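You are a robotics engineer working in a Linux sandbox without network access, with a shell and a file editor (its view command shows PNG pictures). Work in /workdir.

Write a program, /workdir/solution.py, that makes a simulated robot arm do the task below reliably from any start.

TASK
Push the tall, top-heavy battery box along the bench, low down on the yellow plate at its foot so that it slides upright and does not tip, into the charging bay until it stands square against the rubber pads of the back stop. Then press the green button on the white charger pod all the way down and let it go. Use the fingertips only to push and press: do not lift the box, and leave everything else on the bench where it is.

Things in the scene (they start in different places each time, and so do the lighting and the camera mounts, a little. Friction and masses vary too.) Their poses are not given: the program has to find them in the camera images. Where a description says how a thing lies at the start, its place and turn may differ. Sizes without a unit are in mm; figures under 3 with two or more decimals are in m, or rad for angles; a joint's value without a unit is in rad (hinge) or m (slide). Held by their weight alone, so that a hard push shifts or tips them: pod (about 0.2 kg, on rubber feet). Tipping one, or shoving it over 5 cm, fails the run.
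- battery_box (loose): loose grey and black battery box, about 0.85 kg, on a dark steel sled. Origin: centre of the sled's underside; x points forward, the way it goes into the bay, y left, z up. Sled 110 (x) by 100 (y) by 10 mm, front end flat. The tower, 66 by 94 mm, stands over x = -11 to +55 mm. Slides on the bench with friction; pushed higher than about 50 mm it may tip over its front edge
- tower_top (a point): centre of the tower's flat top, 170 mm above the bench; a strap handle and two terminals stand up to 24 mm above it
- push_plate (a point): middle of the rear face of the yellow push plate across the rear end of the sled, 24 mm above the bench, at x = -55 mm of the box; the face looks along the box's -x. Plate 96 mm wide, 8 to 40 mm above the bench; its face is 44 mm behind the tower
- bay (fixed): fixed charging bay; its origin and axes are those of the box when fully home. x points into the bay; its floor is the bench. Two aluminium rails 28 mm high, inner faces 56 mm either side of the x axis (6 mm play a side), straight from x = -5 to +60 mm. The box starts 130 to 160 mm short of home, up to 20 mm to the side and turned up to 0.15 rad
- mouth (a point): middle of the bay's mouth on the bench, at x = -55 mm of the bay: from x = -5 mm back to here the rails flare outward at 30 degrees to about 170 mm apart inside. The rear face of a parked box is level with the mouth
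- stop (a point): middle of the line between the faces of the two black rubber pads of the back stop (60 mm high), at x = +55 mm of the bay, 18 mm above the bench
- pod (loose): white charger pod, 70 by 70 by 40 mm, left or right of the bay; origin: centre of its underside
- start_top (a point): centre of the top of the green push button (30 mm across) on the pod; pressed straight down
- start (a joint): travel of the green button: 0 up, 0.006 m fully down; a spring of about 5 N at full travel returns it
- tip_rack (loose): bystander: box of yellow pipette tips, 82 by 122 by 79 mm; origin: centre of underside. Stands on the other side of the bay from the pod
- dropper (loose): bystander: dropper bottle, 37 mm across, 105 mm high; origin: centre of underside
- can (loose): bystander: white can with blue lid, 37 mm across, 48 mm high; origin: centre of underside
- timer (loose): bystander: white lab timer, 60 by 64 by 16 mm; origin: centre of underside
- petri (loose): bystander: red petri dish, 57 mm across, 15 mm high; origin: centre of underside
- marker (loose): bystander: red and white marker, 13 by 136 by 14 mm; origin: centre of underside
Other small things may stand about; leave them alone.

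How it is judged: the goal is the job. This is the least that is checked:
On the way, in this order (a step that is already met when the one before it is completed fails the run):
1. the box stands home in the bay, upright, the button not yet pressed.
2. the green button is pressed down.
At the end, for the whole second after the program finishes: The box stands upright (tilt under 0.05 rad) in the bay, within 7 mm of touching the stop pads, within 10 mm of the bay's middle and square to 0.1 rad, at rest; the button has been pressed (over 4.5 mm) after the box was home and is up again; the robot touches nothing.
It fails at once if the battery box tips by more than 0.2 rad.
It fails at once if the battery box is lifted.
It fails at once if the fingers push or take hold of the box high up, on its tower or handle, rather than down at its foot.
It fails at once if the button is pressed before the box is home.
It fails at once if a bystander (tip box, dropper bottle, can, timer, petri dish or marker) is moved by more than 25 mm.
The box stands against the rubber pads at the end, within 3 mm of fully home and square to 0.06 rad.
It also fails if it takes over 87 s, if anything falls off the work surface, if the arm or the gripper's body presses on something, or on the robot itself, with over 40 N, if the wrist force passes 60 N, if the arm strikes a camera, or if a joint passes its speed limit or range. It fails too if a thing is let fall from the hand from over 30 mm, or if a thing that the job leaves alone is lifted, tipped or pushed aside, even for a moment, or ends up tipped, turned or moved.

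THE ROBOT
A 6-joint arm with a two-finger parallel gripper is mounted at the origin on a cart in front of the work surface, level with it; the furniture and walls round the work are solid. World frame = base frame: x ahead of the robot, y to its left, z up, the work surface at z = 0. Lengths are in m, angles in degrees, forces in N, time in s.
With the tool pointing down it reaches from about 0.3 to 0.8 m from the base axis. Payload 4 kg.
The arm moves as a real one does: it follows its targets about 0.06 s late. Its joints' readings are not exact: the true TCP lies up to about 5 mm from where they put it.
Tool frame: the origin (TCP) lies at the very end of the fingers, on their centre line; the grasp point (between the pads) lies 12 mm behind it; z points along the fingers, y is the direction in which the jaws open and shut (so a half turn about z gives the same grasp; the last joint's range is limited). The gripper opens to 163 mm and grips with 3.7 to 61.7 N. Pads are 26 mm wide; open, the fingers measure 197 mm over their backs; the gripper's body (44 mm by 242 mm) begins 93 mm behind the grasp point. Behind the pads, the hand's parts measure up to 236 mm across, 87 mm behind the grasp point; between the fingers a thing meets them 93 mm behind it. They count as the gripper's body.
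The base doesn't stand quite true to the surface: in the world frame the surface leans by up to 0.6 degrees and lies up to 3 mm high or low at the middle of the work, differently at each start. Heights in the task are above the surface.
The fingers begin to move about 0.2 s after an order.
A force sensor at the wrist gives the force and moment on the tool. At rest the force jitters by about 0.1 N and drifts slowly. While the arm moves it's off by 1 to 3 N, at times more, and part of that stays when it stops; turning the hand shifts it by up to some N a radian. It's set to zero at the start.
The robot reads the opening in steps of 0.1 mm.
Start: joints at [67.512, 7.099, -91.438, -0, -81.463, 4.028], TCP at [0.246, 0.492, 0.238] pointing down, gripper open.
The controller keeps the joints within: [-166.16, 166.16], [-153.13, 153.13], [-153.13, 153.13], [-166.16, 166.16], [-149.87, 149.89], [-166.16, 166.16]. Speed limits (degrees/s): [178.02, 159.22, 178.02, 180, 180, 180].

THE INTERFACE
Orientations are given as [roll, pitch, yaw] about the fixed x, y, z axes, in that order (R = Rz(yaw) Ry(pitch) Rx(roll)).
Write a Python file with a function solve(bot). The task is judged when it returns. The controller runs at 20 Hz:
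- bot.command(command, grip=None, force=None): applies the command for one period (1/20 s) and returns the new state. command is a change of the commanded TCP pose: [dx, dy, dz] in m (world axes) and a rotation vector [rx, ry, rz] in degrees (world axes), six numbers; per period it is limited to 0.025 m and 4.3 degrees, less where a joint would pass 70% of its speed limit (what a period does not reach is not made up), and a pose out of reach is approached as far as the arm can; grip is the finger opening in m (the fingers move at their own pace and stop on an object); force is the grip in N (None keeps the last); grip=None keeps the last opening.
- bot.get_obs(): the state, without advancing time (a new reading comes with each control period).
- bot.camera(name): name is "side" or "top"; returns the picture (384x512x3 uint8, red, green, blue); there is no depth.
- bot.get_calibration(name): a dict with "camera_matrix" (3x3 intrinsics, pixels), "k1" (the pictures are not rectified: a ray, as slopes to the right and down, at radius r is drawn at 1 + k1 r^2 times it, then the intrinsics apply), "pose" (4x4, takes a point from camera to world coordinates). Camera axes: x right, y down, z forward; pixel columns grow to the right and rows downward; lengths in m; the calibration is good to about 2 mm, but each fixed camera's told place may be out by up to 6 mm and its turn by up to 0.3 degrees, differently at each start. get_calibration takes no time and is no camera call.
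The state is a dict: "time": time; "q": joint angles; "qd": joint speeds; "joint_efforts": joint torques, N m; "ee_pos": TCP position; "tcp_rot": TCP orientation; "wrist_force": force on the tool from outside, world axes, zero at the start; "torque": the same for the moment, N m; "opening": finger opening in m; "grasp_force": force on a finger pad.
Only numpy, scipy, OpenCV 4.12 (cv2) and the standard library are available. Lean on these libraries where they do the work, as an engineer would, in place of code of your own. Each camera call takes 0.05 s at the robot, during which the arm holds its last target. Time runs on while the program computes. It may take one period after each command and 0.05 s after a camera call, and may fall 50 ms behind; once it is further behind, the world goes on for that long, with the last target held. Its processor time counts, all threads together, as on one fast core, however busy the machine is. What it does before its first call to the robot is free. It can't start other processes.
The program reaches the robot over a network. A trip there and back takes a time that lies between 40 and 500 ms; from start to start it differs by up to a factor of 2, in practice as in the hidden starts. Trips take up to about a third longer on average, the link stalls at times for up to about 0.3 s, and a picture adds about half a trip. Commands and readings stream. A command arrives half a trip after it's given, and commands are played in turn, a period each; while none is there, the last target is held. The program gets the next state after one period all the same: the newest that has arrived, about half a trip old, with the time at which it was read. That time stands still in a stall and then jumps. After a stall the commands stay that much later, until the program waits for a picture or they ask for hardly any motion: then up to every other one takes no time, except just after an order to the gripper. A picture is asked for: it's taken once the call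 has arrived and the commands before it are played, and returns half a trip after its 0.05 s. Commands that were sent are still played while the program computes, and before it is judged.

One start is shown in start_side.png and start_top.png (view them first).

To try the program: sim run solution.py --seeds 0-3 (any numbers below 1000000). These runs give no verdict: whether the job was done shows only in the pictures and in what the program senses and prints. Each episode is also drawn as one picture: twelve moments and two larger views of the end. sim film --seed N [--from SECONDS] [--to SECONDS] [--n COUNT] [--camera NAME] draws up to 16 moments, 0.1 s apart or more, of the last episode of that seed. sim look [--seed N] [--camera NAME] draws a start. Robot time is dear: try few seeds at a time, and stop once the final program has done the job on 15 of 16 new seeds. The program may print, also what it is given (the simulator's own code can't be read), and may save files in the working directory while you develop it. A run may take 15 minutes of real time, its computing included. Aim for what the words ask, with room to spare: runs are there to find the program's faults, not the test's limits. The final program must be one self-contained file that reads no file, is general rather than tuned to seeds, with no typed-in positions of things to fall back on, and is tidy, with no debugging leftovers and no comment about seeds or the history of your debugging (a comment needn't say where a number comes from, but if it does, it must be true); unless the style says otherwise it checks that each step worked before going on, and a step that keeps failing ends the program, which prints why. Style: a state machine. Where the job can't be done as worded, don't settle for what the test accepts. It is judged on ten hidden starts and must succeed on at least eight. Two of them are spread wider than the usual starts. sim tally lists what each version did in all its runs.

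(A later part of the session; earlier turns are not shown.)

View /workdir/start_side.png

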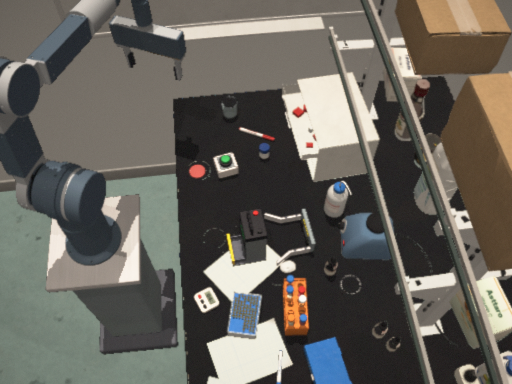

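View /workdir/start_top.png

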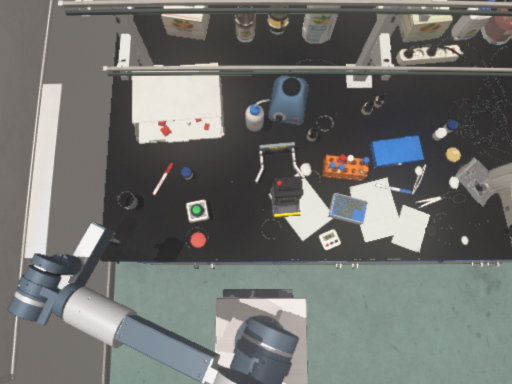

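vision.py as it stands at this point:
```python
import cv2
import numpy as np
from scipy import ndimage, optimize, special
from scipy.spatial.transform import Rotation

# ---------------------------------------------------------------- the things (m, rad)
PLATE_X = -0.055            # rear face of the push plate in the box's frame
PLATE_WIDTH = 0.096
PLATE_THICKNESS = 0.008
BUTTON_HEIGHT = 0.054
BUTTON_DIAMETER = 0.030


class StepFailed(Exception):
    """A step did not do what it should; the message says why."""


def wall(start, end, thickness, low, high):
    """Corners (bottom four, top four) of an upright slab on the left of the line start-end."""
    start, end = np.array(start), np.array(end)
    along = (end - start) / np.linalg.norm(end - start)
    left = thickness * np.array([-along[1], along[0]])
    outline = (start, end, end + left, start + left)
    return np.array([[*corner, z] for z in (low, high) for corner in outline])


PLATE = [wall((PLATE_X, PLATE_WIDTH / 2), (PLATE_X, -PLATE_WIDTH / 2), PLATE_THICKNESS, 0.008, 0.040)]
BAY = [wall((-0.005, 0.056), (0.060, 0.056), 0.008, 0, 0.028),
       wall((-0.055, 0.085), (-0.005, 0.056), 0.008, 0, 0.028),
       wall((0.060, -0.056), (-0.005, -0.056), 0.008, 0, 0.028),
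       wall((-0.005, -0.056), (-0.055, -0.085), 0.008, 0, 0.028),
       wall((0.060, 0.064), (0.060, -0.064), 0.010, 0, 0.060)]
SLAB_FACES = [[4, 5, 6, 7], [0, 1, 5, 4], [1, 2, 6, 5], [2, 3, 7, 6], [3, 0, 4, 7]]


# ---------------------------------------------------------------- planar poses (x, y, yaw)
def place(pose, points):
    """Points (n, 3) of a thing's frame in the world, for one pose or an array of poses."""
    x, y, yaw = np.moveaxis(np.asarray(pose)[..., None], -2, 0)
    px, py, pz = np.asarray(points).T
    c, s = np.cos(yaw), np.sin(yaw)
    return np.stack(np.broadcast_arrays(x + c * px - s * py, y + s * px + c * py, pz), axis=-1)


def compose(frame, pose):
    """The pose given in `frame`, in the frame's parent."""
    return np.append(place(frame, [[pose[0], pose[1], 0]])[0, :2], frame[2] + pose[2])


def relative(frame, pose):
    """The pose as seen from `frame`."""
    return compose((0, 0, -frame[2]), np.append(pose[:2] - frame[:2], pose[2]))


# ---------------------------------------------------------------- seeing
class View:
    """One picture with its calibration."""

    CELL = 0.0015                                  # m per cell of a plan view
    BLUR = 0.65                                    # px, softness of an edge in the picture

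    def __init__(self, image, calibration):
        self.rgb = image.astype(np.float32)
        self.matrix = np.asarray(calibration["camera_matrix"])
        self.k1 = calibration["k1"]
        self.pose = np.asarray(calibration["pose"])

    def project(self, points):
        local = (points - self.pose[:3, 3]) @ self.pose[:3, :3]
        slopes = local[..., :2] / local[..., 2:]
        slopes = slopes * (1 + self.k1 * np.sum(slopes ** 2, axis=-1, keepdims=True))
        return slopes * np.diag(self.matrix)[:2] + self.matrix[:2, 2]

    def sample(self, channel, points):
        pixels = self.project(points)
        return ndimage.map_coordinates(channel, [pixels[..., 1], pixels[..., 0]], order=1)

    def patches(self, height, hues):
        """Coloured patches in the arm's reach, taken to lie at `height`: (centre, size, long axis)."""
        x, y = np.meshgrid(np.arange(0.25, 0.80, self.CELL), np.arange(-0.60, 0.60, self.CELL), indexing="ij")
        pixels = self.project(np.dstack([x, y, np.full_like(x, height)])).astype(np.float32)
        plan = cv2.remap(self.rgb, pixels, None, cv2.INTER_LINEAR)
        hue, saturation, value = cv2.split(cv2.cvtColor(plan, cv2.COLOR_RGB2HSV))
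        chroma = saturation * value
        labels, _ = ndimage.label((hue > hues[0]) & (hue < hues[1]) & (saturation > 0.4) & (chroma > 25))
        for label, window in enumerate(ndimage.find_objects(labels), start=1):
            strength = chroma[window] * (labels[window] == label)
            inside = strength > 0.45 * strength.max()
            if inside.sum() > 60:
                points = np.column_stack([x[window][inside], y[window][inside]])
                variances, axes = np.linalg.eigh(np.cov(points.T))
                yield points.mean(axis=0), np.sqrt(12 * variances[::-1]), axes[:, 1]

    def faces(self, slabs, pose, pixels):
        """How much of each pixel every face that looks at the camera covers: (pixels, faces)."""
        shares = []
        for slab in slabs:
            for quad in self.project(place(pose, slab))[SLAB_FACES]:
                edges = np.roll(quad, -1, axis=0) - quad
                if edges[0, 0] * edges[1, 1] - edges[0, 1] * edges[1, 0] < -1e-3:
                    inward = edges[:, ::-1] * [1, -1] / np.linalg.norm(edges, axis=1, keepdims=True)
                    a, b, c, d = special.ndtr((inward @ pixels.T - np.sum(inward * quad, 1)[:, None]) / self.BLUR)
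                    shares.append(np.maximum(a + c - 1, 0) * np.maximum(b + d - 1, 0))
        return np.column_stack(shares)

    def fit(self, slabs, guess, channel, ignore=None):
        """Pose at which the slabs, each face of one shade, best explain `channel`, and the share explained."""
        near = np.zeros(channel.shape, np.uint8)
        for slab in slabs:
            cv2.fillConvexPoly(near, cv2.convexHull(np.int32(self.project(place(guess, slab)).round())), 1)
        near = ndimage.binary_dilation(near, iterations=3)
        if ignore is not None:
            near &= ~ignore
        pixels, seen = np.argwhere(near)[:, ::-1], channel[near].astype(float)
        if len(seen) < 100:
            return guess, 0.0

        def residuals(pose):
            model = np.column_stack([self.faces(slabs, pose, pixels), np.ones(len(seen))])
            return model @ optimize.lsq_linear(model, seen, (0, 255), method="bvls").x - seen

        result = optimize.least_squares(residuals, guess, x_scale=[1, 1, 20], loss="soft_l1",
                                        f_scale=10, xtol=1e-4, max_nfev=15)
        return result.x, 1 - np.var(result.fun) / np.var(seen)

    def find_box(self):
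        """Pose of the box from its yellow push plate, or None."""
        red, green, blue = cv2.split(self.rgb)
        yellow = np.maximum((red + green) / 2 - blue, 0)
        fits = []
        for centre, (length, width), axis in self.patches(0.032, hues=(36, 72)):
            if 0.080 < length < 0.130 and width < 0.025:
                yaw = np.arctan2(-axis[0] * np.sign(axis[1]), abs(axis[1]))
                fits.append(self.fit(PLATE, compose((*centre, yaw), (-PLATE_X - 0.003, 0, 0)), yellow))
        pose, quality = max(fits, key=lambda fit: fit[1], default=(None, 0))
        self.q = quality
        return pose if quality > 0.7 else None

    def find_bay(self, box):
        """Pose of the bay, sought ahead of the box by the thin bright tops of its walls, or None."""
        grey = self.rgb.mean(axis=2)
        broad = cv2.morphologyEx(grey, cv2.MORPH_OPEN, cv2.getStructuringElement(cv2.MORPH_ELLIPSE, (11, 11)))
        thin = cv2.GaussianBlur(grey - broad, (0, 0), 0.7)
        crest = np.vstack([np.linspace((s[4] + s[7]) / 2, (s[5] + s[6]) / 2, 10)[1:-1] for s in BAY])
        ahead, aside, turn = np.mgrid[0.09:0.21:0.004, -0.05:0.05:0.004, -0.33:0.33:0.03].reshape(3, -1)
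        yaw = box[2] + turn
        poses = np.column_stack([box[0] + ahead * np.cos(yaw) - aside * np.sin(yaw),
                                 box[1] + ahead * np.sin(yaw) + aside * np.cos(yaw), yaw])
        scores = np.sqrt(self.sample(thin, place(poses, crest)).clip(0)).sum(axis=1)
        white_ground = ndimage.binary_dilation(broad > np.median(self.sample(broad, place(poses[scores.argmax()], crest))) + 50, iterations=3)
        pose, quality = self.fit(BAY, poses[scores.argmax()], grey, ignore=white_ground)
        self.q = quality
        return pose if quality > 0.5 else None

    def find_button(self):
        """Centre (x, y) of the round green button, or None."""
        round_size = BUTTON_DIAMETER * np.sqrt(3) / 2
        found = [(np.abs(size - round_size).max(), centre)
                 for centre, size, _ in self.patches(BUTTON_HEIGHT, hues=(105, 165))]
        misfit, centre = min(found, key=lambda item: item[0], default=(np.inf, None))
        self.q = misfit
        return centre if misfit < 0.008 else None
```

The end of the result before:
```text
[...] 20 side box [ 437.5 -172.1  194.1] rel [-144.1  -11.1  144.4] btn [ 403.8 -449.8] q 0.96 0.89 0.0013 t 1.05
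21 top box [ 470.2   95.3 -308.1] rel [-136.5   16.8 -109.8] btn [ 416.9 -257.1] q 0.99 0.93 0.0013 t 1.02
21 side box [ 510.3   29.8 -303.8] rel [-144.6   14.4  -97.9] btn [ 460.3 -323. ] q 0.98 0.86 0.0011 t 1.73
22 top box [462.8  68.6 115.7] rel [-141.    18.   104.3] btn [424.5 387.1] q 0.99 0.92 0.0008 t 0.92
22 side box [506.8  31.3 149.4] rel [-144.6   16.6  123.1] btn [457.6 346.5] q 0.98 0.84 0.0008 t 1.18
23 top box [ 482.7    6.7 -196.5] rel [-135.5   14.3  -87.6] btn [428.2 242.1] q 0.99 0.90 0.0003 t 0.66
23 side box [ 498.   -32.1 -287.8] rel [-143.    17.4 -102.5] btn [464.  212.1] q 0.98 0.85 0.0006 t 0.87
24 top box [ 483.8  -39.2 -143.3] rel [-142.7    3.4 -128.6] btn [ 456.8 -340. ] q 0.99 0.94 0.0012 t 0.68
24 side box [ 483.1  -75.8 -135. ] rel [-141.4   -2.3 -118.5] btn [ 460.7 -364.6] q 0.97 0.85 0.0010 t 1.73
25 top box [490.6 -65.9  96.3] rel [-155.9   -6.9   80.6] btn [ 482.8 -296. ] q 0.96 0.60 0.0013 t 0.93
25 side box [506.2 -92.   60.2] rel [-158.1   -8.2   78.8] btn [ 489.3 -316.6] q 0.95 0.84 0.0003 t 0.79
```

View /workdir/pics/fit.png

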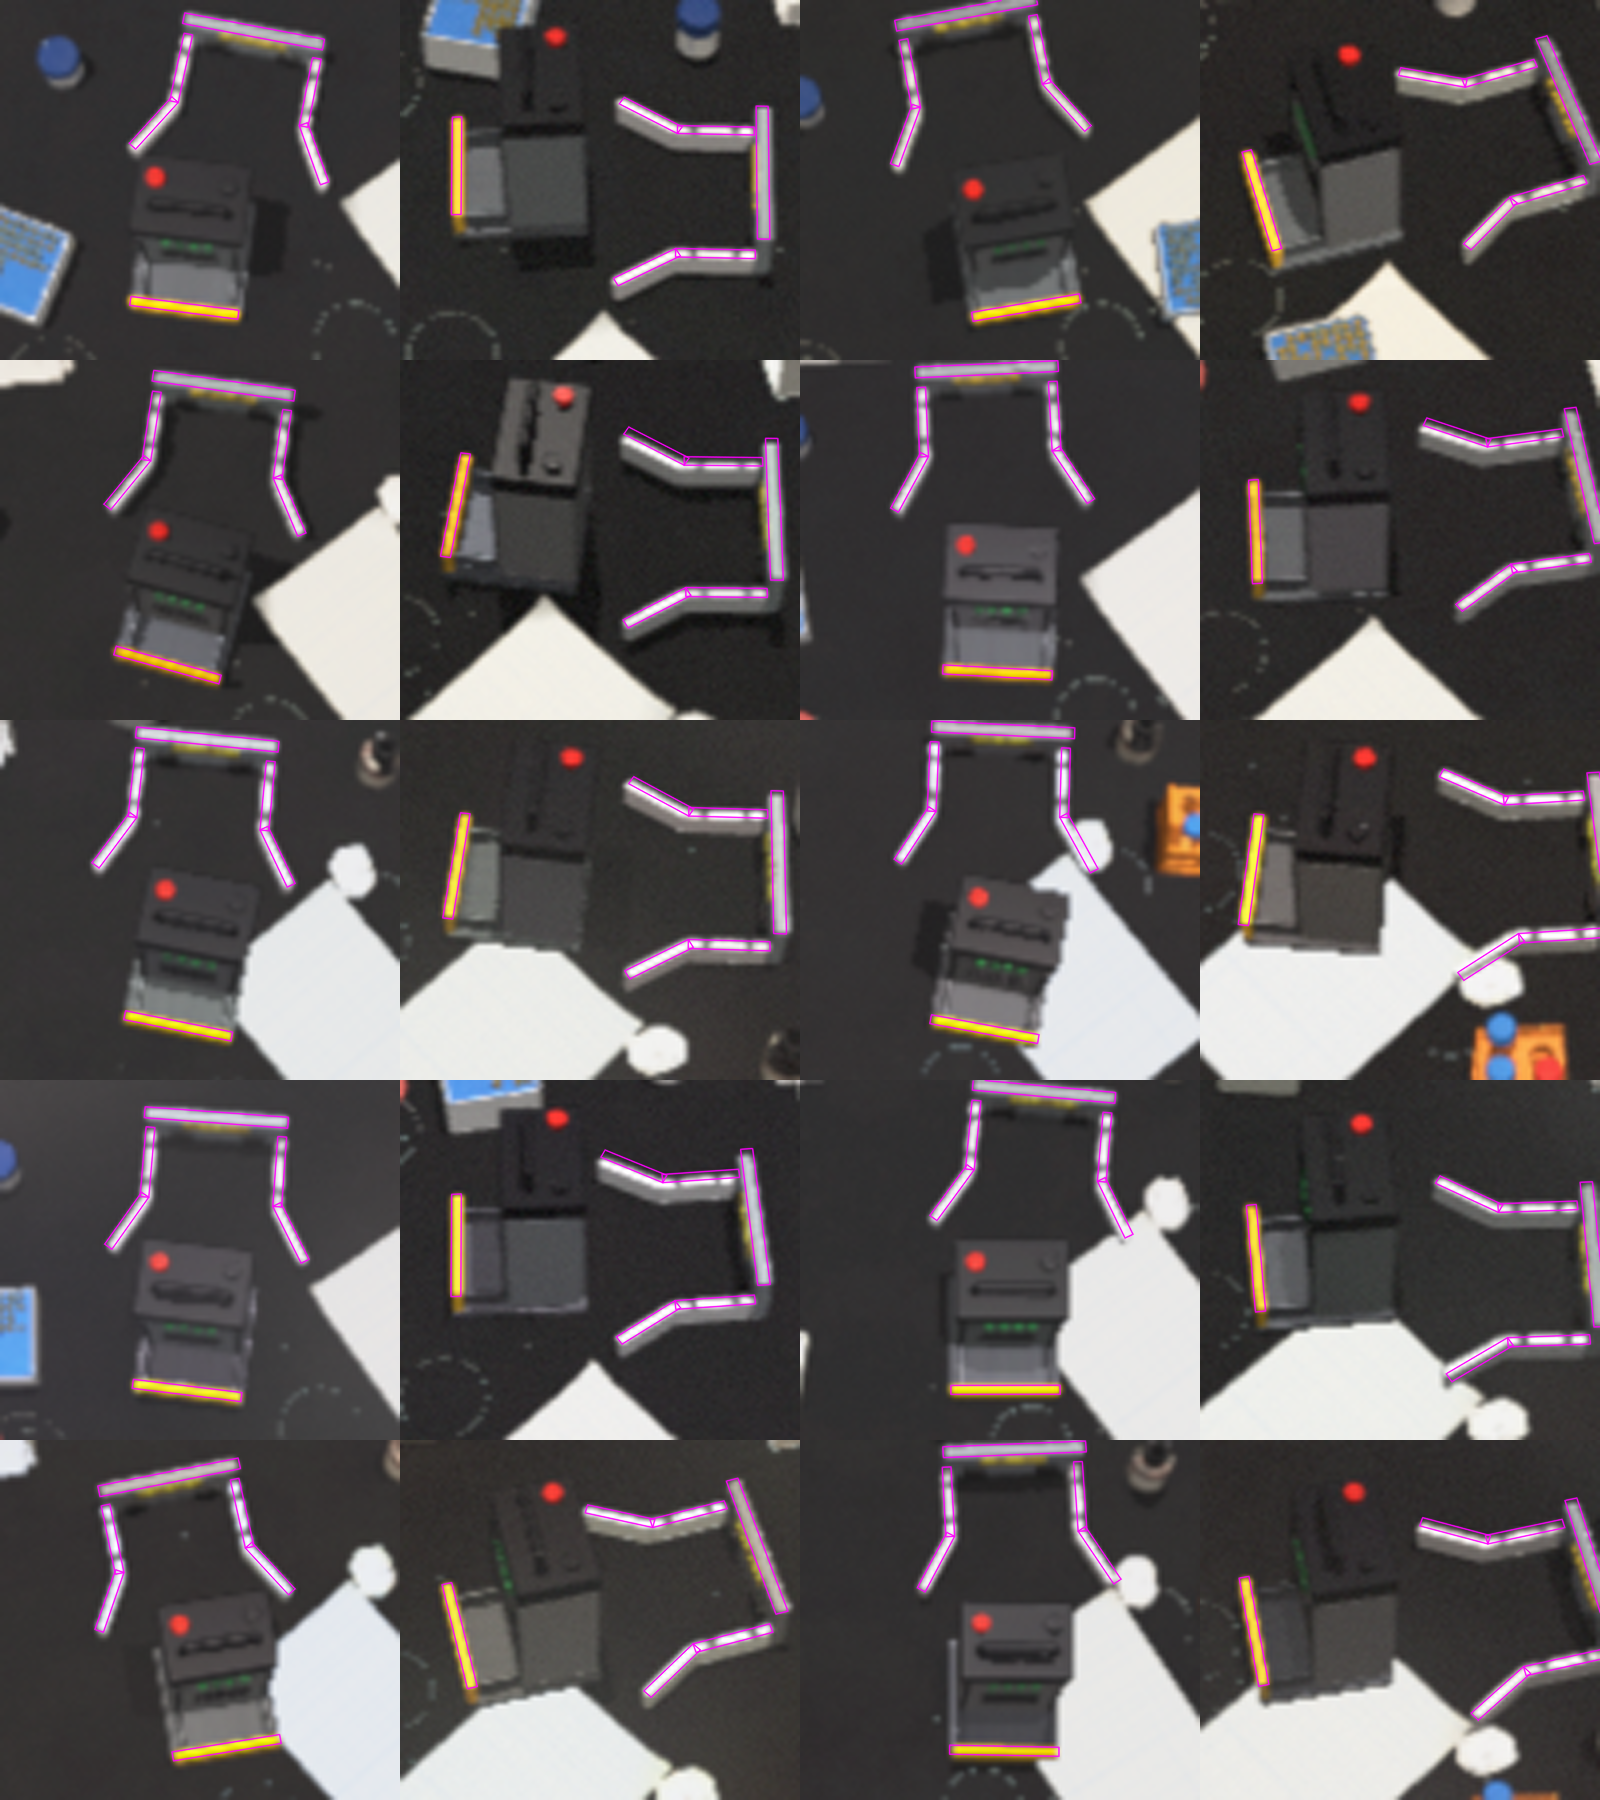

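```bash
cd /workdir; cat > dims.py <<'E'
import pickle,glob,numpy as np,cv2,vision
from vision import *
vs=[]
for f in sorted(glob.glob('data/p*.pkl')):
    d=pickle.load(open(f,'rb'))
    for n in('top','side'):
        v=View(d[n],d[n+'_cal']);b=v.find_box();vs.append((v,b,v.find_bay(b)))
def bay(t,x0,th,w,fx=-.055):
    fy=.056+(-.005-fx)*np.tan(np.pi/6)
    return [wall((-0.005, 0.056), (0.060, 0.056), t, 0, 0.028),wall((fx, fy), (-0.005, 0.056), t, 0, 0.028),
       wall((0.060, -0.056), (-0.005, -0.056), t, 0, 0.028),wall((-0.005, -0.056), (fx, -fy), t, 0, 0.028),wall((x0, w), (x0, -w), th, 0, 0.060)]
def plate(t): return [wall((PLATE_X, PLATE_WIDTH / 2), (PLATE_X, -PLATE_WIDTH / 2), t, 0.008, 0.040)]
def mask(v,S,g):
    near=np.zeros(v.rgb.shape[:2],np.uint8)
    for slab in S: cv2.fillConvexPoly(near, cv2.convexHull(np.int32(v.project(place(g, slab)).round())), 1)
    return ndimage.binary_dilation(near, iterations=3)
def res(v,S,p,m,ch):
    px=np.argwhere(m)[:,::-1];M=np.column_stack([v.faces(S,p,px),np.ones(len(px))]);s=ch[m].astype(float)
    return M@optimize.lsq_linear(M,s,(0,255),method='bvls').x-s
np.set_printoptions(precision=2,suppress=True,linewidth=200)
for v,b,y in vs:
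    r,g,bl=cv2.split(v.rgb);ch=np.maximum((r+g)/2-bl,0);m=mask(v,PLATE,b)
    def f(x): v.BLUR=x[4];return res(v,plate(x[3]),x[:3],m,ch)
    o=optimize.least_squares(f,np.r_[b,.008,.65],x_scale=[1,1,20,1,100]);print('plate',(o.x-np.r_[b,0,0])*1e3)
    ch=v.rgb.mean(2);m=mask(v,BAY,y)
    def f(x): v.BLUR=x[3];return res(v,bay(*x[4:]),x[:3],m,ch)
    o=optimize.least_squares(f,np.r_[y,.65,.008,.06,.01,.064,-.055],x_scale=[1,1,20,100,1,1,1,1,1]);print('   bay',(o.x-np.r_[y,np.zeros(6)])*1e3)
d=pickle.load(open('data/hand.pkl','rb'))
for o in d['log'][::4]: print('%.2f'%o['time'],o['ee_pos']*1e3,o['wrist_force'],o['torque'])
print(np.round(np.diff([o['time'] for o in d['log']]),2))
E
python3 dims.py
```

```text
plate [ -1.06   0.33  -0.95   9.29 598.85]
   bay [ -2.35   0.06   1.74 857.07   8.09  61.28  11.93  63.73 -57.12]
plate [ -0.28   0.32   5.97  10.79 582.05]
   bay [ -0.99   0.02   1.41 725.39   7.14  60.72  12.69  62.94 -56.49]
plate [  0.36  -0.02   0.58   7.63 687.81]
   bay [ -2.81  -0.62   5.54 910.37   7.49  61.73  12.05  63.55 -55.86]
plate [ -2.1   -1.01  -9.1   10.74 639.41]
   bay [ -1.48  -0.41   0.16 742.93   7.04  61.    13.33  62.55 -55.46]
0.52 [245.32 491.67 237.66] [ 0.19 -0.11 -0.05] [ 0.  0. -0.]
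0.72 [245.32 491.67 237.67] [ 0.03 -0.07 -0.05] [-0.01  0.    0.  ]
0.93 [247.23 485.39 237.96] [-0.28  0.13 -1.03] [ 0.03  0.   -0.  ]
1.12 [254.28 465.65 238.67] [-0.13  1.02 -0.1 ] [ 0.02 -0.   -0.01]
1.32 [264.45 437.54 239.21] [-0.95  0.43 -0.52] [ 0.02 -0.   -0.01]
1.52 [276.65 403.31 239.52] [-0.38  0.97  0.35] [-0.   -0.02 -0.  ]
1.73 [290.32 366.6  240.01] [ 1.58  1.03 -0.57] [ 0.   -0.02 -0.01]
1.93 [303.28 329.37 240.44] [2.67 0.14 0.03] [-0.03 -0.03 -0.01]
2.12 [314.89 296.3  240.8 ] [ 0.24 -0.3   0.3 ] [-0.04 -0.04 -0.  ]
2.33 [323.64 270.42 241.02] [1.61 0.17 0.54] [-0.05 -0.05 -0.01]
2.52 [328.95 254.8  240.81] [ 0.69 -1.28 -0.09] [-0.05 -0.05 -0.01]
2.72 [330.33 250.45 240.76] [ 1.44 -0.28 -0.22] [-0.01 -0.04 -0.01]
2.92 [330.27 250.39 240.76] [ 1.69 -0.76 -0.27] [-0.02 -0.05 -0.02]
3.12 [330.24 250.37 240.76] [ 1.66 -0.85 -0.27] [-0.03 -0.05 -0.01]
3.32 [330.24 250.36 240.76] [ 1.5  -0.77 -0.24] [-0.02 -0.05 -0.01]
3.52 [330.04 244.31 239.25] [ 2.11 -0.3  -0.78] [ 0.01 -0.05 -0.01]
3.73 [330.73 226.43 236.39] [ 0.37 -0.75  0.18] [-0.01 -0.05 -0.02]
3.92 [331.77 200.55 231.88] [ 1.16 -0.35 -0.66] [-0.01 -0.05 -0.01]
4.12 [333.02 169.15 226.18] [ 1.88 -2.84 -0.61] [-0.04 -0.07 -0.01]
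4.33 [334.46 135.   220.03] [ 1.08 -1.25  0.2 ] [-0.04 -0.05 -0.02]
4.52 [335.86 102.61 214.16] [ 2.38 -1.39 -0.98] [-0.06 -0.07 -0.02]
4.72 [337.22  71.24 208.43] [ 2.47 -1.98 -0.04] [-0.07 -0.06 -0.03]
4.92 [338.29  47.87 204.13] [ 2.51 -1.88  0.51] [-0.07 -0.08 -0.03]
5.12 [339.67  33.9  201.6 ] [ 0.88 -2.43 -0.8 ] [-0.09 -0.08 -0.03]
5.33 [340.12  30.19 200.96] [ 2.38 -2.   -0.21] [-0.07 -0.08 -0.03]
5.53 [340.2   30.2  200.96] [ 2.25 -2.17 -0.1 ] [-0.07 -0.07 -0.03]
6.29 [340.24  30.21 200.96] [ 2.22 -2.19 -0.15] [-0.06 -0.07 -0.03]
6.49 [340.45  30.25 200.96] [ 1.98 -1.97 -0.3 ] [-0.07 -0.07 -0.03]
6.69 [340.77  30.31 196.09] [ 3.49 -1.87  0.65] [-0.06 -0.08 -0.02]
6.88 [340.33  30.23 182.95] [ 2.87 -2.05  1.44] [-0.07 -0.08 -0.03]
7.09 [340.21  30.38 162.45] [ 1.64 -1.52  0.85] [-0.06 -0.07 -0.03]
7.28 [340.12  30.41 139.21] [ 2.45 -2.22 -0.37] [-0.07 -0.07 -0.03]
7.48 [339.97  30.38 112.72] [ 2.18 -1.3  -0.15] [-0.07 -0.08 -0.03]
7.69 [339.74  30.34  85.39] [ 1.34 -1.57  0.42] [-0.07 -0.07 -0.03]
7.89 [339.56  30.3   62.1 ] [ 2.9  -1.2   0.44] [-0.07 -0.08 -0.03]
8.09 [339.84  30.36  44.43] [ 2.   -1.54  0.31] [-0.06 -0.08 -0.03]
8.28 [339.96  30.39  33.91] [ 2.54 -1.95 -0.44] [-0.06 -0.07 -0.02]
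8.48 [340.11  30.42  30.68] [ 2.25 -2.06  0.25] [-0.06 -0.08 -0.02]
8.69 [340.12  30.43  30.68] [ 2.17 -1.95  0.11] [-0.06 -0.07 -0.03]
9.45 [340.12  30.42  30.68] [ 2.26 -2.   -0.06] [-0.06 -0.08 -0.02]
9.66 [340.14  30.43  30.7 ] [ 2.27 -2.32  0.09] [-0.07 -0.07 -0.03]
9.86 [340.31  30.7   30.41] [ 1.95 -2.22  0.03] [-0.07 -0.08 -0.03]
10.05 [340.05  30.53  30.73] [ 2.1  -1.34 -0.11] [-0.06 -0.02 -0.03]
10.26 [340.07  30.64  31.08] [ 1.46 -1.85 -0.15] [-0.07  0.02 -0.03]
10.45 [340.05  30.66  31.21] [ 2.03 -1.56  0.06] [-0.06  0.06 -0.03]
10.66 [340.18  30.62  31.1 ] [ 2.56 -2.26  0.4 ] [-0.05  0.07 -0.04]
10.85 [339.86  30.5   30.61] [ 2.09 -2.15  0.4 ] [-0.05  0.06 -0.03]
11.67 [339.68  30.45  30.35] [ 2.11 -2.26  0.56] [-0.06  0.07 -0.04]
11.87 [340.58  30.67  31.16] [ 1.69 -2.31  0.05] [-0.06  0.07 -0.04]
12.07 [339.92  30.37  42.25] [ 2.51 -2.17 -0.39] [-0.06  0.06 -0.04]
12.27 [341.07  30.43  67.33] [ 1.86 -1.29 -0.3 ] [-0.06  0.02 -0.03]
12.47 [341.88  30.42  95.49] [ 1.35 -0.28  0.8 ] [-0.06 -0.04 -0.03]
12.67 [342.5   30.44 116.31] [ 1.53 -2.55  0.15] [-0.07 -0.08 -0.03]
12.87 [341.37  30.54 121.5 ] [ 2.23 -2.12  0.08] [-0.07 -0.08 -0.03]
13.06 [341.15  30.61 121.45] [ 2.41 -2.14 -0.13] [-0.07 -0.08 -0.03]
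13.27 [340.74  30.53 121.13] [ 2.06 -1.9  -0.2 ] [-0.08 -0.08 -0.03]
13.47 [340.24  30.24 120.65] [ 1.82 -1.64 -0.01] [-0.05 -0.07 -0.03]
13.67 [340.79  23.27 120.65] [ 2.42 -1.62 -0.07] [-0.03 -0.08 -0.03]
13.87 [341.98   4.97 119.84] [ 1.14 -1.86  0.07] [-0.03 -0.06 -0.02]
14.07 [346.77 -21.47 119.97] [ 2.53 -0.54  1.13] [-0.06 -0.08 -0.03]
14.27 [352.35 -54.11 120.01] [ 2.01 -3.36 -0.49] [-0.06 -0.07 -0.03]
14.47 [358.46 -89.65 119.97] [ 2.86 -1.86  0.87] [-0.07 -0.08 -0.03]
14.67 [ 364.49 -124.89  119.9 ] [ 1.96 -2.39  0.24] [-0.06 -0.09 -0.02]
14.87 [ 369.89 -156.25  119.81] [ 1.5  -2.92 -1.67] [-0.08 -0.08 -0.03]
15.07 [ 375.24 -180.6   120.11] [ 1.92 -1.76  0.75] [-0.08 -0.08 -0.03]
15.26 [ 378.89 -195.08  120.55] [ 2.07 -2.35 -0.44] [-0.09 -0.08 -0.02]
15.47 [ 379.99 -199.58  120.69] [ 2.27 -2.03 -0.19] [-0.07 -0.07 -0.02]
15.67 [ 379.98 -199.58  120.68] [ 2.13 -2.05 -0.28] [-0.07 -0.07 -0.03]
[0.06 0.04 0.06 0.05 0.04 0.05 0.05 0.06 0.05 0.05 0.05 0.05 0.05 0.05 0.04 0.06 0.05 0.04 0.06 0.05 0.05 0.05 0.05 0.05 0.05 0.05 0.05 0.05 0.05 0.05 0.05 0.05 0.05 0.04 0.06 0.05 0.05 0.05 0.05
 0.05 0.05 0.04 0.06 0.04 0.06 0.05 0.05 0.05 0.05 0.05 0.05 0.04 0.06 0.05 0.04 0.05 0.06 0.04 0.06 0.05 0.05 0.05 0.04 0.06 0.05 0.05 0.05 0.05 0.05 0.05 0.05 0.05 0.05 0.05 0.05 0.05 0.05 0.05
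 0.05 0.04 0.06 0.05 0.05 0.05 0.05 0.05 0.04 0.06 0.05 0.05 0.05 0.05 0.05 0.04 0.06 0.05 0.04 0.06 0.05 0.05 0.05 0.05 0.04 0.62 0.05 0.05 0.05 0.05 0.05 0.05 0.05 0.05 0.05 0.05 0.05 0.04 0.05
 0.06 0.05 0.05 0.05 0.05 0.05 0.04 0.06 0.05 0.05 0.04 0.06 0.05 0.05 0.05 0.05 0.04 0.05 0.06 0.04 0.06 0.05 0.05 0.05 0.05 0.05 0.04 0.06 0.05 0.05 0.04 0.06 0.05 0.05 0.05 0.05 0.04 0.06 0.61
 0.   0.11 0.05 0.05 0.05 0.05 0.04 0.06 0.05 0.04 0.06 0.04 0.06 0.05 0.04 0.06 0.05 0.04 0.06 0.04 0.06 0.05 0.05 0.05 0.05 0.05 0.05 0.04 0.06 0.05 0.05 0.66 0.05 0.05 0.05 0.05 0.05 0.05 0.05
 0.05 0.05 0.05 0.05 0.05 0.05 0.04 0.06 0.05 0.05 0.05 0.05 0.05 0.05 0.05 0.05 0.05 0.05 0.05 0.05 0.04 0.06 0.05 0.05 0.05 0.05 0.05 0.05 0.05 0.05 0.05 0.05 0.05 0.04 0.06 0.05 0.05 0.05 0.05
 0.05 0.05 0.05 0.05 0.04 0.06 0.05 0.04 0.05 0.06 0.05 0.05 0.05 0.05 0.05 0.05 0.05 0.05 0.05 0.05 0.05 0.05 0.05 0.04 0.06 0.04 0.06 0.05 0.05 0.05 0.04 0.06 0.05 0.05 0.05 0.05 0.05]
```

```bash
cd /workdir; cat > solution.py <<'E'
"""Push the battery box into its charging bay, then press the green button on the pod.

Both cameras locate the box (by its yellow plate), the bay and the button. The two fingertips,
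spread across the plate, steer the box onto the bay's axis and seat it by force. Once the cameras
confirm that it is home, the closed fingers press the button until it bottoms out.

Lengths are in m, angles in rad, forces in N. A planar pose is (x, y, yaw).
"""
from collections import Counter
from enum import Enum, auto

import cv2
import numpy as np
from scipy import ndimage, optimize, special
from scipy.spatial.transform import Rotation

# The things
PLATE_X = -0.055            # rear face of the push plate, in the box's frame
RAILS_REACHED_X = -0.060    # place of the box in the bay when its front meets the straight rails
BUTTON_HEIGHT = 0.054
BUTTON_DIAMETER = 0.030
BUTTON_TRAVEL = 0.006

# The hand
PERIOD = 0.05
FINGER_FRONT = 0.013        # from the TCP to the fingertips' leading edge
PUSH_OPENING = 0.050        # both fingertips stay on the plate even if 15 mm off its middle
PUSH_HEIGHT = 0.026
PUSH_LEAN = np.radians(6)   # the hand leans away from the tower, so that only the tips touch
TRAVEL_HEIGHT = 0.130
STAND_OFF = 0.018           # first gap to a thing known only from the pictures

# Forces
TOUCH_FORCE = 1.2
SEAT_FORCE = 12.0
PRESS_FORCE = 9.0
BUMP_FORCE = 15.0

# Checks
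HOME_TOLERANCE = np.array([0.003, 0.008, 0.05])
MAX_FAILURES = 3


class StepFailed(Exception):
    """A step did not do what it should; the message says why."""


# ------------------------------------------------------------------------------------ geometry
def place(pose, points):
    """Points (n, 3) of a thing's frame in the world, for one pose or an array of poses."""
    x, y, yaw = np.moveaxis(np.asarray(pose)[..., None], -2, 0)
    px, py, pz = np.asarray(points).T
    c, s = np.cos(yaw), np.sin(yaw)
    return np.stack(np.broadcast_arrays(x + c * px - s * py, y + s * px + c * py, pz), axis=-1)


def compose(frame, pose):
    """A pose given in `frame`, in the frame's parent."""
    return np.append(place(frame, [[pose[0], pose[1], 0]])[0, :2], frame[2] + pose[2])


def relative(frame, pose):
    """A pose as seen from `frame`."""
    return compose((0, 0, -frame[2]), np.append(pose[:2] - frame[:2], pose[2]))


def heading(yaw):
    return np.array([np.cos(yaw), np.sin(yaw), 0])


def hand_rotation(yaw, lean=0.0):
    """Fingers down, jaws across the heading `yaw`, fingertips leading by the angle `lean`."""
    return Rotation.from_euler("xyz", [np.pi, -lean, yaw])


def slab(start, end, thickness, low, high):
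    """Corners (four below, four above) of an upright slab on the left of the line start-end."""
    start, end = np.array(start), np.array(end)
    along = (end - start) / np.linalg.norm(end - start)
    left = thickness * np.array([-along[1], along[0]])
    outline = (start, end, end + left, start + left)
    return np.array([[*corner, z] for z in (low, high) for corner in outline])


SLAB_FACES = [[4, 5, 6, 7], [0, 1, 5, 4], [1, 2, 6, 5], [2, 3, 7, 6], [3, 0, 4, 7]]
PLATE = [slab((PLATE_X, 0.048), (PLATE_X, -0.048), 0.010, 0.008, 0.040)]
BAY = [slab((-0.005, 0.056), (0.060, 0.056), 0.008, 0, 0.028),      # straight rails
       slab((0.060, -0.056), (-0.005, -0.056), 0.008, 0, 0.028),
       slab((-0.055, 0.085), (-0.005, 0.056), 0.008, 0, 0.028),     # flares
       slab((-0.005, -0.056), (-0.055, -0.085), 0.008, 0, 0.028),
       slab((0.061, 0.064), (0.061, -0.064), 0.012, 0, 0.060)]      # back stop


# -------------------------------------------------------------------------------------- seeing
class View:
    """One picture with its calibration."""

    CELL = 0.0015           # side of a cell of the plan view
    BLUR = 0.65             # softness of an edge, in pixels

    def __init__(self, image, calibration):
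        self.rgb = image.astype(np.float32)
        self.matrix = np.asarray(calibration["camera_matrix"])
        self.k1 = calibration["k1"]
        self.pose = np.asarray(calibration["pose"])

    def project(self, points):
        local = (points - self.pose[:3, 3]) @ self.pose[:3, :3]
        slopes = local[..., :2] / local[..., 2:]
        slopes = slopes * (1 + self.k1 * np.sum(slopes ** 2, axis=-1, keepdims=True))
        return slopes * np.diag(self.matrix)[:2] + self.matrix[:2, 2]

    def sample(self, channel, points):
        pixels = self.project(points)
        return ndimage.map_coordinates(channel, [pixels[..., 1], pixels[..., 0]], order=1)

    def patches(self, height, hues):
        """Centre, size and long axis of each coloured patch in reach, taken to lie at `height`."""
        x, y = np.mgrid[0.25:0.80:self.CELL, -0.65:0.65:self.CELL]
        pixels = self.project(np.dstack([x, y, np.full_like(x, height)])).astype(np.float32)
        plan = cv2.remap(self.rgb, pixels, None, cv2.INTER_LINEAR)
        hue, saturation, value = cv2.split(cv2.cvtColor(plan, cv2.COLOR_RGB2HSV))
        chroma = saturation * value
        labels, _ = ndimage.label((hue > hues[0]) & (hue < hues[1]) & (saturation > 0.4) & (chroma > 25))
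        for label, window in enumerate(ndimage.find_objects(labels), start=1):
            strength = chroma[window] * (labels[window] == label)
            inside = strength > 0.4 * strength.max()
            if inside.sum() > 60:
                points = np.column_stack([x[window][inside], y[window][inside]])
                variances, axes = np.linalg.eigh(np.cov(points.T))
                yield points.mean(axis=0), np.sqrt(12 * np.abs(variances[::-1])), axes[:, 1]

    def coverage(self, slabs, pose, pixels):
        """The share of each pixel (rows) covered by each face that looks at the camera (columns)."""
        shares = []
        for corners in slabs:
            for quad in self.project(place(pose, corners))[SLAB_FACES]:
                edges = np.roll(quad, -1, axis=0) - quad
                if np.linalg.det(edges[:2]) < -1e-3:
                    inward = edges[:, ::-1] * [1, -1] / np.linalg.norm(edges, axis=1, keepdims=True)
                    depths = inward @ pixels.T - np.sum(inward * quad, axis=1, keepdims=True)
                    a, b, c, d = special.ndtr(depths / self.BLUR)
                    shares.append(np.maximum(a + c - 1, 0) * np.maximum(b + d - 1, 0))
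        return np.column_stack(shares)

    def fit(self, slabs, guess, channel, ignore=False):
        """The pose at which the slabs, one shade a face, best explain `channel`; the share explained."""
        outline = np.zeros(channel.shape, np.uint8)
        for corners in slabs:
            pixels = self.project(place(guess, corners)).round().astype(np.int32)
            cv2.fillConvexPoly(outline, cv2.convexHull(pixels), 1)
        near = ndimage.binary_dilation(outline, iterations=3) & np.logical_not(ignore)
        pixels, seen = np.argwhere(near)[:, ::-1], channel[near].astype(float)
        if len(seen) < 100:
            return guess, 0.0

        def residuals(pose):
            model = np.column_stack([self.coverage(slabs, pose, pixels), np.ones(len(seen))])
            return model @ optimize.lsq_linear(model, seen, (0, 255), method="bvls").x - seen

        result = optimize.least_squares(residuals, guess, x_scale=[1, 1, 20], loss="soft_l1",
                                        f_scale=10, xtol=1e-4, max_nfev=15)
        return result.x, 1 - np.var(result.fun) / np.var(seen)

    def find_box(self):
        """Pose of the box, from its yellow push plate, or None."""
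        red, green, blue = cv2.split(self.rgb)
        yellow = np.maximum((red + green) / 2 - blue, 0)
        fits = []
        for centre, (length, width), axis in self.patches(0.032, hues=(36, 72)):
            if 0.080 < length < 0.130 and width < 0.025:
                yaw = np.arctan(-axis[0] / axis[1])
                fits.append(self.fit(PLATE, compose((*centre, yaw), (-PLATE_X - 0.004, 0, 0)), yellow))
        pose, quality = max(fits, key=lambda fit: fit[1], default=(None, 0))
        return pose if quality > 0.7 else None

    def find_bay(self, box):
        """Pose of the bay, sought ahead of the box by the thin bright tops of its walls, or None."""
        grey = self.rgb.mean(axis=2)
        ground = cv2.morphologyEx(grey, cv2.MORPH_OPEN, cv2.getStructuringElement(cv2.MORPH_ELLIPSE, (11, 11)))
        thin = cv2.GaussianBlur(grey - ground, (0, 0), 0.7)
        crests = np.vstack([np.linspace((s[4] + s[7]) / 2, (s[5] + s[6]) / 2, 10)[1:-1] for s in BAY])
        shifts = np.mgrid[0.09:0.21:0.004, -0.07:0.07:0.004, 0:1].reshape(3, -1).T
        poses = np.vstack([place(box, shifts) + [0, 0, box[2] + turn] for turn in np.arange(-0.33, 0.34, 0.03)])
        guess = poses[np.sqrt(self.sample(thin, place(poses, crests))).sum(axis=1).argmax()]
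        paper = ground > np.median(self.sample(ground, place(guess, crests))) + 50
        pose, quality = self.fit(BAY, guess, grey, ignore=ndimage.binary_dilation(paper, iterations=3))
        return pose if quality > 0.5 else None

    def find_button(self):
        """Centre (x, y) of the round green button, or None."""
        disc_size = BUTTON_DIAMETER * np.sqrt(3) / 2       # side of a square with the disc's spread
        found = [(np.abs(size - disc_size).max(), centre)
                 for centre, size, _ in self.patches(BUTTON_HEIGHT, hues=(105, 165))]
        misfit, centre = min(found, key=lambda item: item[0], default=(np.inf, None))
        return centre if misfit < 0.008 else None


def agreed(estimates, tolerance, what):
    """The mean of what the cameras found, provided that they agree."""
    estimates = [estimate for estimate in estimates if estimate is not None]
    if not estimates:
        raise StepFailed(f"no camera finds {what}")
    if np.any(np.ptp(estimates, axis=0) > tolerance):
        raise StepFailed(f"the cameras disagree about {what}")
    return np.mean(estimates, axis=0)


# -------------------------------------------------------------------------------------- moving
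class Arm:
    """Streams TCP targets and watches the wrist force, allowing for readings that come late."""

    def __init__(self, bot):
        self.bot = bot
        self.state = bot.get_obs()
        self.position = np.array(self.state["ee_pos"])
        self.rotation = Rotation.from_euler("xyz", self.state["tcp_rot"], degrees=True)
        self.opening = None
        self.zero = np.zeros(3)

    @property
    def force(self):
        return self.state["wrist_force"] - self.zero

    def step(self, position, rotation):
        turn = (rotation * self.rotation.inv()).as_rotvec(degrees=True)
        self.state = self.bot.command(np.append(position - self.position, turn), grip=self.opening)
        self.position, self.rotation = np.array(position), rotation

    def hold(self, seconds):
        """Stand still for that long on the robot's clock; returns the mean of the last forces."""
        end, forces = self.state["time"] + seconds, []
        while self.state["time"] < end:
            self.step(self.position, self.rotation)
            forces.append(self.force)
        return np.mean(forces[-5:], axis=0)

    def settle(self):
        """Wait until the readings show the arm at rest at its target."""
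        self.hold(0.3)
        for _ in range(40):
            if np.abs(self.state["qd"]).max() < 0.4 and np.linalg.norm(self.state["ee_pos"] - self.position) < 0.003:
                return
            self.hold(PERIOD)
        raise StepFailed("the arm does not reach its target")

    def tare(self):
        self.settle()
        self.zero = self.zero + self.hold(0.4)

    def move(self, position, rotation=None, speed=0.2, limit=BUMP_FORCE):
        """Go in a straight line at the mean `speed`, easing in and out; fails on a force over `limit`."""
        start, turned = self.position, self.rotation
        turn = np.zeros(3) if rotation is None else (rotation * turned.inv()).as_rotvec()
        seconds = max(np.linalg.norm(position - start) / speed, np.linalg.norm(turn) / 0.6, 0.4)
        for share in (1 - np.cos(np.linspace(0, np.pi, int(seconds / PERIOD) + 1)[1:])) / 2:
            self.step(start + share * (position - start), Rotation.from_rotvec(share * turn) * turned)
            if np.linalg.norm(self.force) > limit:
                raise StepFailed(f"the hand ran into something ({np.linalg.norm(self.force):.0f} N)")

    def feel(self, direction, reach, speed, threshold):
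        """Creep on until resisted by `threshold`. Returns the TCP as read then, or None beyond `reach`.

        The target never leads the readings by more than 0.6 s of travel, so that a slow or
        stalled link cannot drive the hand far into what it meets.
        """
        start, first_reading = self.position, self.state["ee_pos"]
        sent, resisted = 0.0, 0
        for _ in range(int(3 * reach / speed / PERIOD)):
            resisted = resisted + 1 if -self.force @ direction > threshold else 0
            if resisted == 1:
                met = self.state["ee_pos"]
            if resisted == 3:
                return met
            covered = (self.state["ee_pos"] - first_reading) @ direction
            if covered > reach:
                break
            if not resisted and sent - covered < 0.6 * speed + 0.001:
                sent += speed * PERIOD
            self.step(start + sent * direction, self.rotation)
        return None


# ------------------------------------------------------------------------------------- the job
class State(Enum):
    SURVEY = auto()
    APPROACH = auto()
    TOUCH = auto()
    STEER = auto()
    SEAT = auto()
    INSPECT = auto()
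    HOVER = auto()
    PRESS = auto()
    RELEASE = auto()
    DONE = auto()


class Job:
    """The state machine: each state's method checks its own result and returns the next state."""

    def __init__(self, bot):
        self.bot = bot
        self.arm = Arm(bot)
        self.bay_by_camera = {}     # each camera's own idea of the bay, in which its error cancels
        self.bay = None             # pose in the world
        self.box = None             # pose in the bay
        self.button = None          # (x, y) in the world
        self.seated = False

    def run(self):
        # For each state: its method, and the state to resume at if it fails.
        table = {State.SURVEY: (self.survey, State.SURVEY),
                 State.APPROACH: (self.approach, State.INSPECT),
                 State.TOUCH: (self.touch, State.INSPECT),
                 State.STEER: (self.steer, State.INSPECT),
                 State.SEAT: (self.seat, State.INSPECT),
                 State.INSPECT: (self.inspect, State.INSPECT),
                 State.HOVER: (self.hover, State.HOVER),
                 State.PRESS: (self.press, State.HOVER),
                 State.RELEASE: (self.release, State.RELEASE)}
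        state, failures = State.SURVEY, Counter()
        while state is not State.DONE:
            method, on_failure = table[state]
            try:
                state = method()
            except StepFailed as why:
                self.say(f"{state.name} failed: {why}")
                failures[state] += 1
                if failures[state] == MAX_FAILURES:
                    self.say(f"giving up: {state.name} failed {MAX_FAILURES} times")
                    return
                state = on_failure
        self.say("done")

    def say(self, text):
        print(f"{self.arm.state['time']:5.1f} s  {text}")

    def describe_box(self):
        x, y, yaw = self.box
        return f"box {-1000 * x:.1f} mm short of home, {1000 * y:+.1f} mm aside, turned {yaw:+.3f} rad"

    def look(self):
        return {name: View(self.bot.camera(name), self.bot.get_calibration(name)) for name in ("top", "side")}

    def locate_box(self, boxes):
        """Set the box's pose in the bay from each camera's sighting of it."""
        self.box = agreed([relative(bay, boxes[name]) for name, bay in self.bay_by_camera.items()
                           if boxes[name] is not None], (0.010, 0.012, 0.08), "the box")
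        self.say(self.describe_box())

    def pushing_pose(self, box, gap=0.0):
        """TCP position and rotation with the fingertips `gap` behind the plate of a box posed in the bay."""
        x, y, yaw = compose(compose(self.bay, box), (PLATE_X - FINGER_FRONT - gap, 0, 0))
        return np.array([x, y, PUSH_HEIGHT]), hand_rotation(yaw, PUSH_LEAN)

    def survey(self):
        views = self.look()
        boxes = {name: view.find_box() for name, view in views.items()}
        bays = {name: views[name].find_bay(box) for name, box in boxes.items() if box is not None}
        self.bay_by_camera = {name: bay for name, bay in bays.items() if bay is not None}
        self.bay = agreed(self.bay_by_camera.values(), (0.035, 0.035, 0.08), "the box and its bay")
        self.button = agreed([view.find_button() for view in views.values()], 0.035, "the button")
        self.locate_box(boxes)
        return State.APPROACH

    def approach(self):
        """Bring the spread fingertips down behind the plate."""
        position, rotation = self.pushing_pose(self.box, STAND_OFF)
        self.arm.opening = PUSH_OPENING
        self.arm.move(np.append(position[:2], self.arm.position[2]), rotation)
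        self.arm.move(position + [0, 0, 0.04], speed=0.15)
        self.arm.move(position, speed=0.03, limit=10)
        self.arm.tare()
        return State.TOUCH

    def touch(self):
        """Feel for the plate, and correct the cameras' error along the push by where it is met."""
        forward = heading(self.bay[2] + self.box[2])
        met = self.arm.feel(forward, 2 * STAND_OFF, 0.006, TOUCH_FORCE)
        if met is None:
            raise StepFailed("the fingertips did not meet the plate")
        error = (met - self.pushing_pose(self.box)[0]) @ forward
        self.bay = self.bay + error * forward
        self.box = compose(self.box, ((self.arm.position - met) @ forward, 0, 0))
        self.say(f"plate met {1000 * error:+.1f} mm from where the cameras put it")
        return State.STEER

    def steer(self):
        """Push, taking out the box's offset and turn by the time it reaches the straight rails."""
        start, end = self.box, -0.006
        steering_length = max(RAILS_REACHED_X - start[0], 0.04)
        for x in np.arange(start[0], end, 0.012 * PERIOD):
            left = max(1 - (x - start[0]) / steering_length, 0)
            self.arm.step(*self.pushing_pose((x, left * start[1], left * start[2])))
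            if np.linalg.norm(self.arm.force) > BUMP_FORCE:
                raise StepFailed(f"the box is stuck {-1000 * x:.0f} mm short of home")
        self.arm.settle()
        return State.SEAT

    def seat(self):
        """Creep on until the pads push back."""
        met = self.arm.feel(heading(self.bay[2]), 0.016, 0.0015, SEAT_FORCE)
        if met is None:
            raise StepFailed("the box did not meet the pads")
        force = self.arm.hold(0.7)
        beyond = (met - self.pushing_pose((0, 0, 0))[0]) @ heading(self.bay[2])
        self.say(f"pads met {1000 * beyond:+.1f} mm from where expected, with {np.linalg.norm(force):.1f} N")
        self.seated = True
        return State.INSPECT

    def inspect(self):
        """Draw the hand out of the cameras' way and see where the box is."""
        back = -heading(self.bay[2])
        self.arm.move(self.arm.position + 0.012 * back, speed=0.02, limit=np.inf)
        position, rotation = self.pushing_pose((0, 0, 0), gap=0.16)
        self.arm.move(np.append(position[:2], TRAVEL_HEIGHT), rotation, speed=0.15)
        self.arm.settle()
        self.locate_box({name: view.find_box() for name, view in self.look().items()})
        if self.seated and np.all(np.abs(self.box) < HOME_TOLERANCE):
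            return State.HOVER
        return State.APPROACH

    def hover(self):
        """Bring the closed fingertips over the button."""
        self.arm.opening = 0.0
        self.arm.move(np.append(self.arm.position[:2], TRAVEL_HEIGHT), speed=0.1, limit=np.inf)
        self.arm.move(np.append(self.button, TRAVEL_HEIGHT), hand_rotation(self.bay[2]))
        self.arm.move(np.append(self.button, BUTTON_HEIGHT + STAND_OFF), speed=0.06)
        self.arm.tare()
        return State.PRESS

    def press(self):
        """Feel for the button, then push it down until it bottoms out."""
        down = np.array([0, 0, -1.0])
        top = self.arm.feel(down, 2 * STAND_OFF, 0.003, TOUCH_FORCE)
        if top is None:
            raise StepFailed("the fingertips did not meet the button")
        self.arm.hold(0.6)
        bottom = self.arm.feel(down, 2 * BUTTON_TRAVEL, 0.0015, PRESS_FORCE)
        if bottom is None:
            raise StepFailed("the button did not bottom out")
        force = self.arm.hold(0.7)
        self.say(f"button met at {1000*top[2]:.1f}, pressed {1000 * (top - bottom)[2]:.1f} mm with {force[2]:.1f} N")
        return State.RELEASE

    def release(self):
        self.arm.move(self.arm.position + [0, 0, 0.012], speed=0.008, limit=np.inf)
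        self.arm.move(np.append(self.arm.position[:2], TRAVEL_HEIGHT), speed=0.1)
        self.arm.settle()
        return State.DONE


def solve(bot):
    Job(bot).run()
E
cat > wrap.txt <<'E'

_solve=solve
def solve(bot):
    import pickle,os
    L=dict(log=[],pics=[],cal={n:bot.get_calibration(n) for n in('top','side')})
    class B:
        def get_obs(s): return bot.get_obs()
        def get_calibration(s,n): return bot.get_calibration(n)
        def camera(s,n):
            im=bot.camera(n);L['pics'].append((n,im,len(L['log'])));return im
        def command(s,c,grip=None,force=None):
            o=bot.command(c,grip=grip,force=force);L['log'].append((np.array(c),o));return o
    L['o0']=bot.get_obs()
    try: _solve(B())
    finally:
        k=len(os.listdir('/workdir/runs'));pickle.dump(L,open('/workdir/runs/r%02d.pkl'%k,'wb'));print('saved',k)
E
mkdir -p runs; cat solution.py wrap.txt > dev.py; sim run dev.py --seeds 0 --film
python3 -c "import matplotlib; print('mpl')"
```

```text
seed 0: ran (46.4 s, 0.53 s of it while the program computed)
  peaks (forces smoothed over 0.04 s; joint_speed as a share of its limit): {'wrist_N': 18.16, 'joint_speed': 0.3}
  printed:
      0.0 s  box 137.0 mm short of home, +16.2 mm aside, turned +0.065 rad
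      9.3 s  plate met -0.5 mm from where the cameras put it
     25.9 s  pads met -0.8 mm from where expected, with 18.2 N
     28.3 s  box 1.8 mm short of home, -2.5 mm aside, turned -0.014 rad
     42.2 s  button met at 62.3, pressed 6.2 mm with 12.7 N
     44.9 s  done
    saved 0
seed 0 drawn, picture: /workdir/pics/film_4_0.png
1 run
Traceback (most recent call last):
  File "<string>", line 1, in <module>
    import matplotlib; print('mpl')
    ^^^^^^^^^^^^^^^^^
ModuleNotFoundError: No module named 'matplotlib'
```

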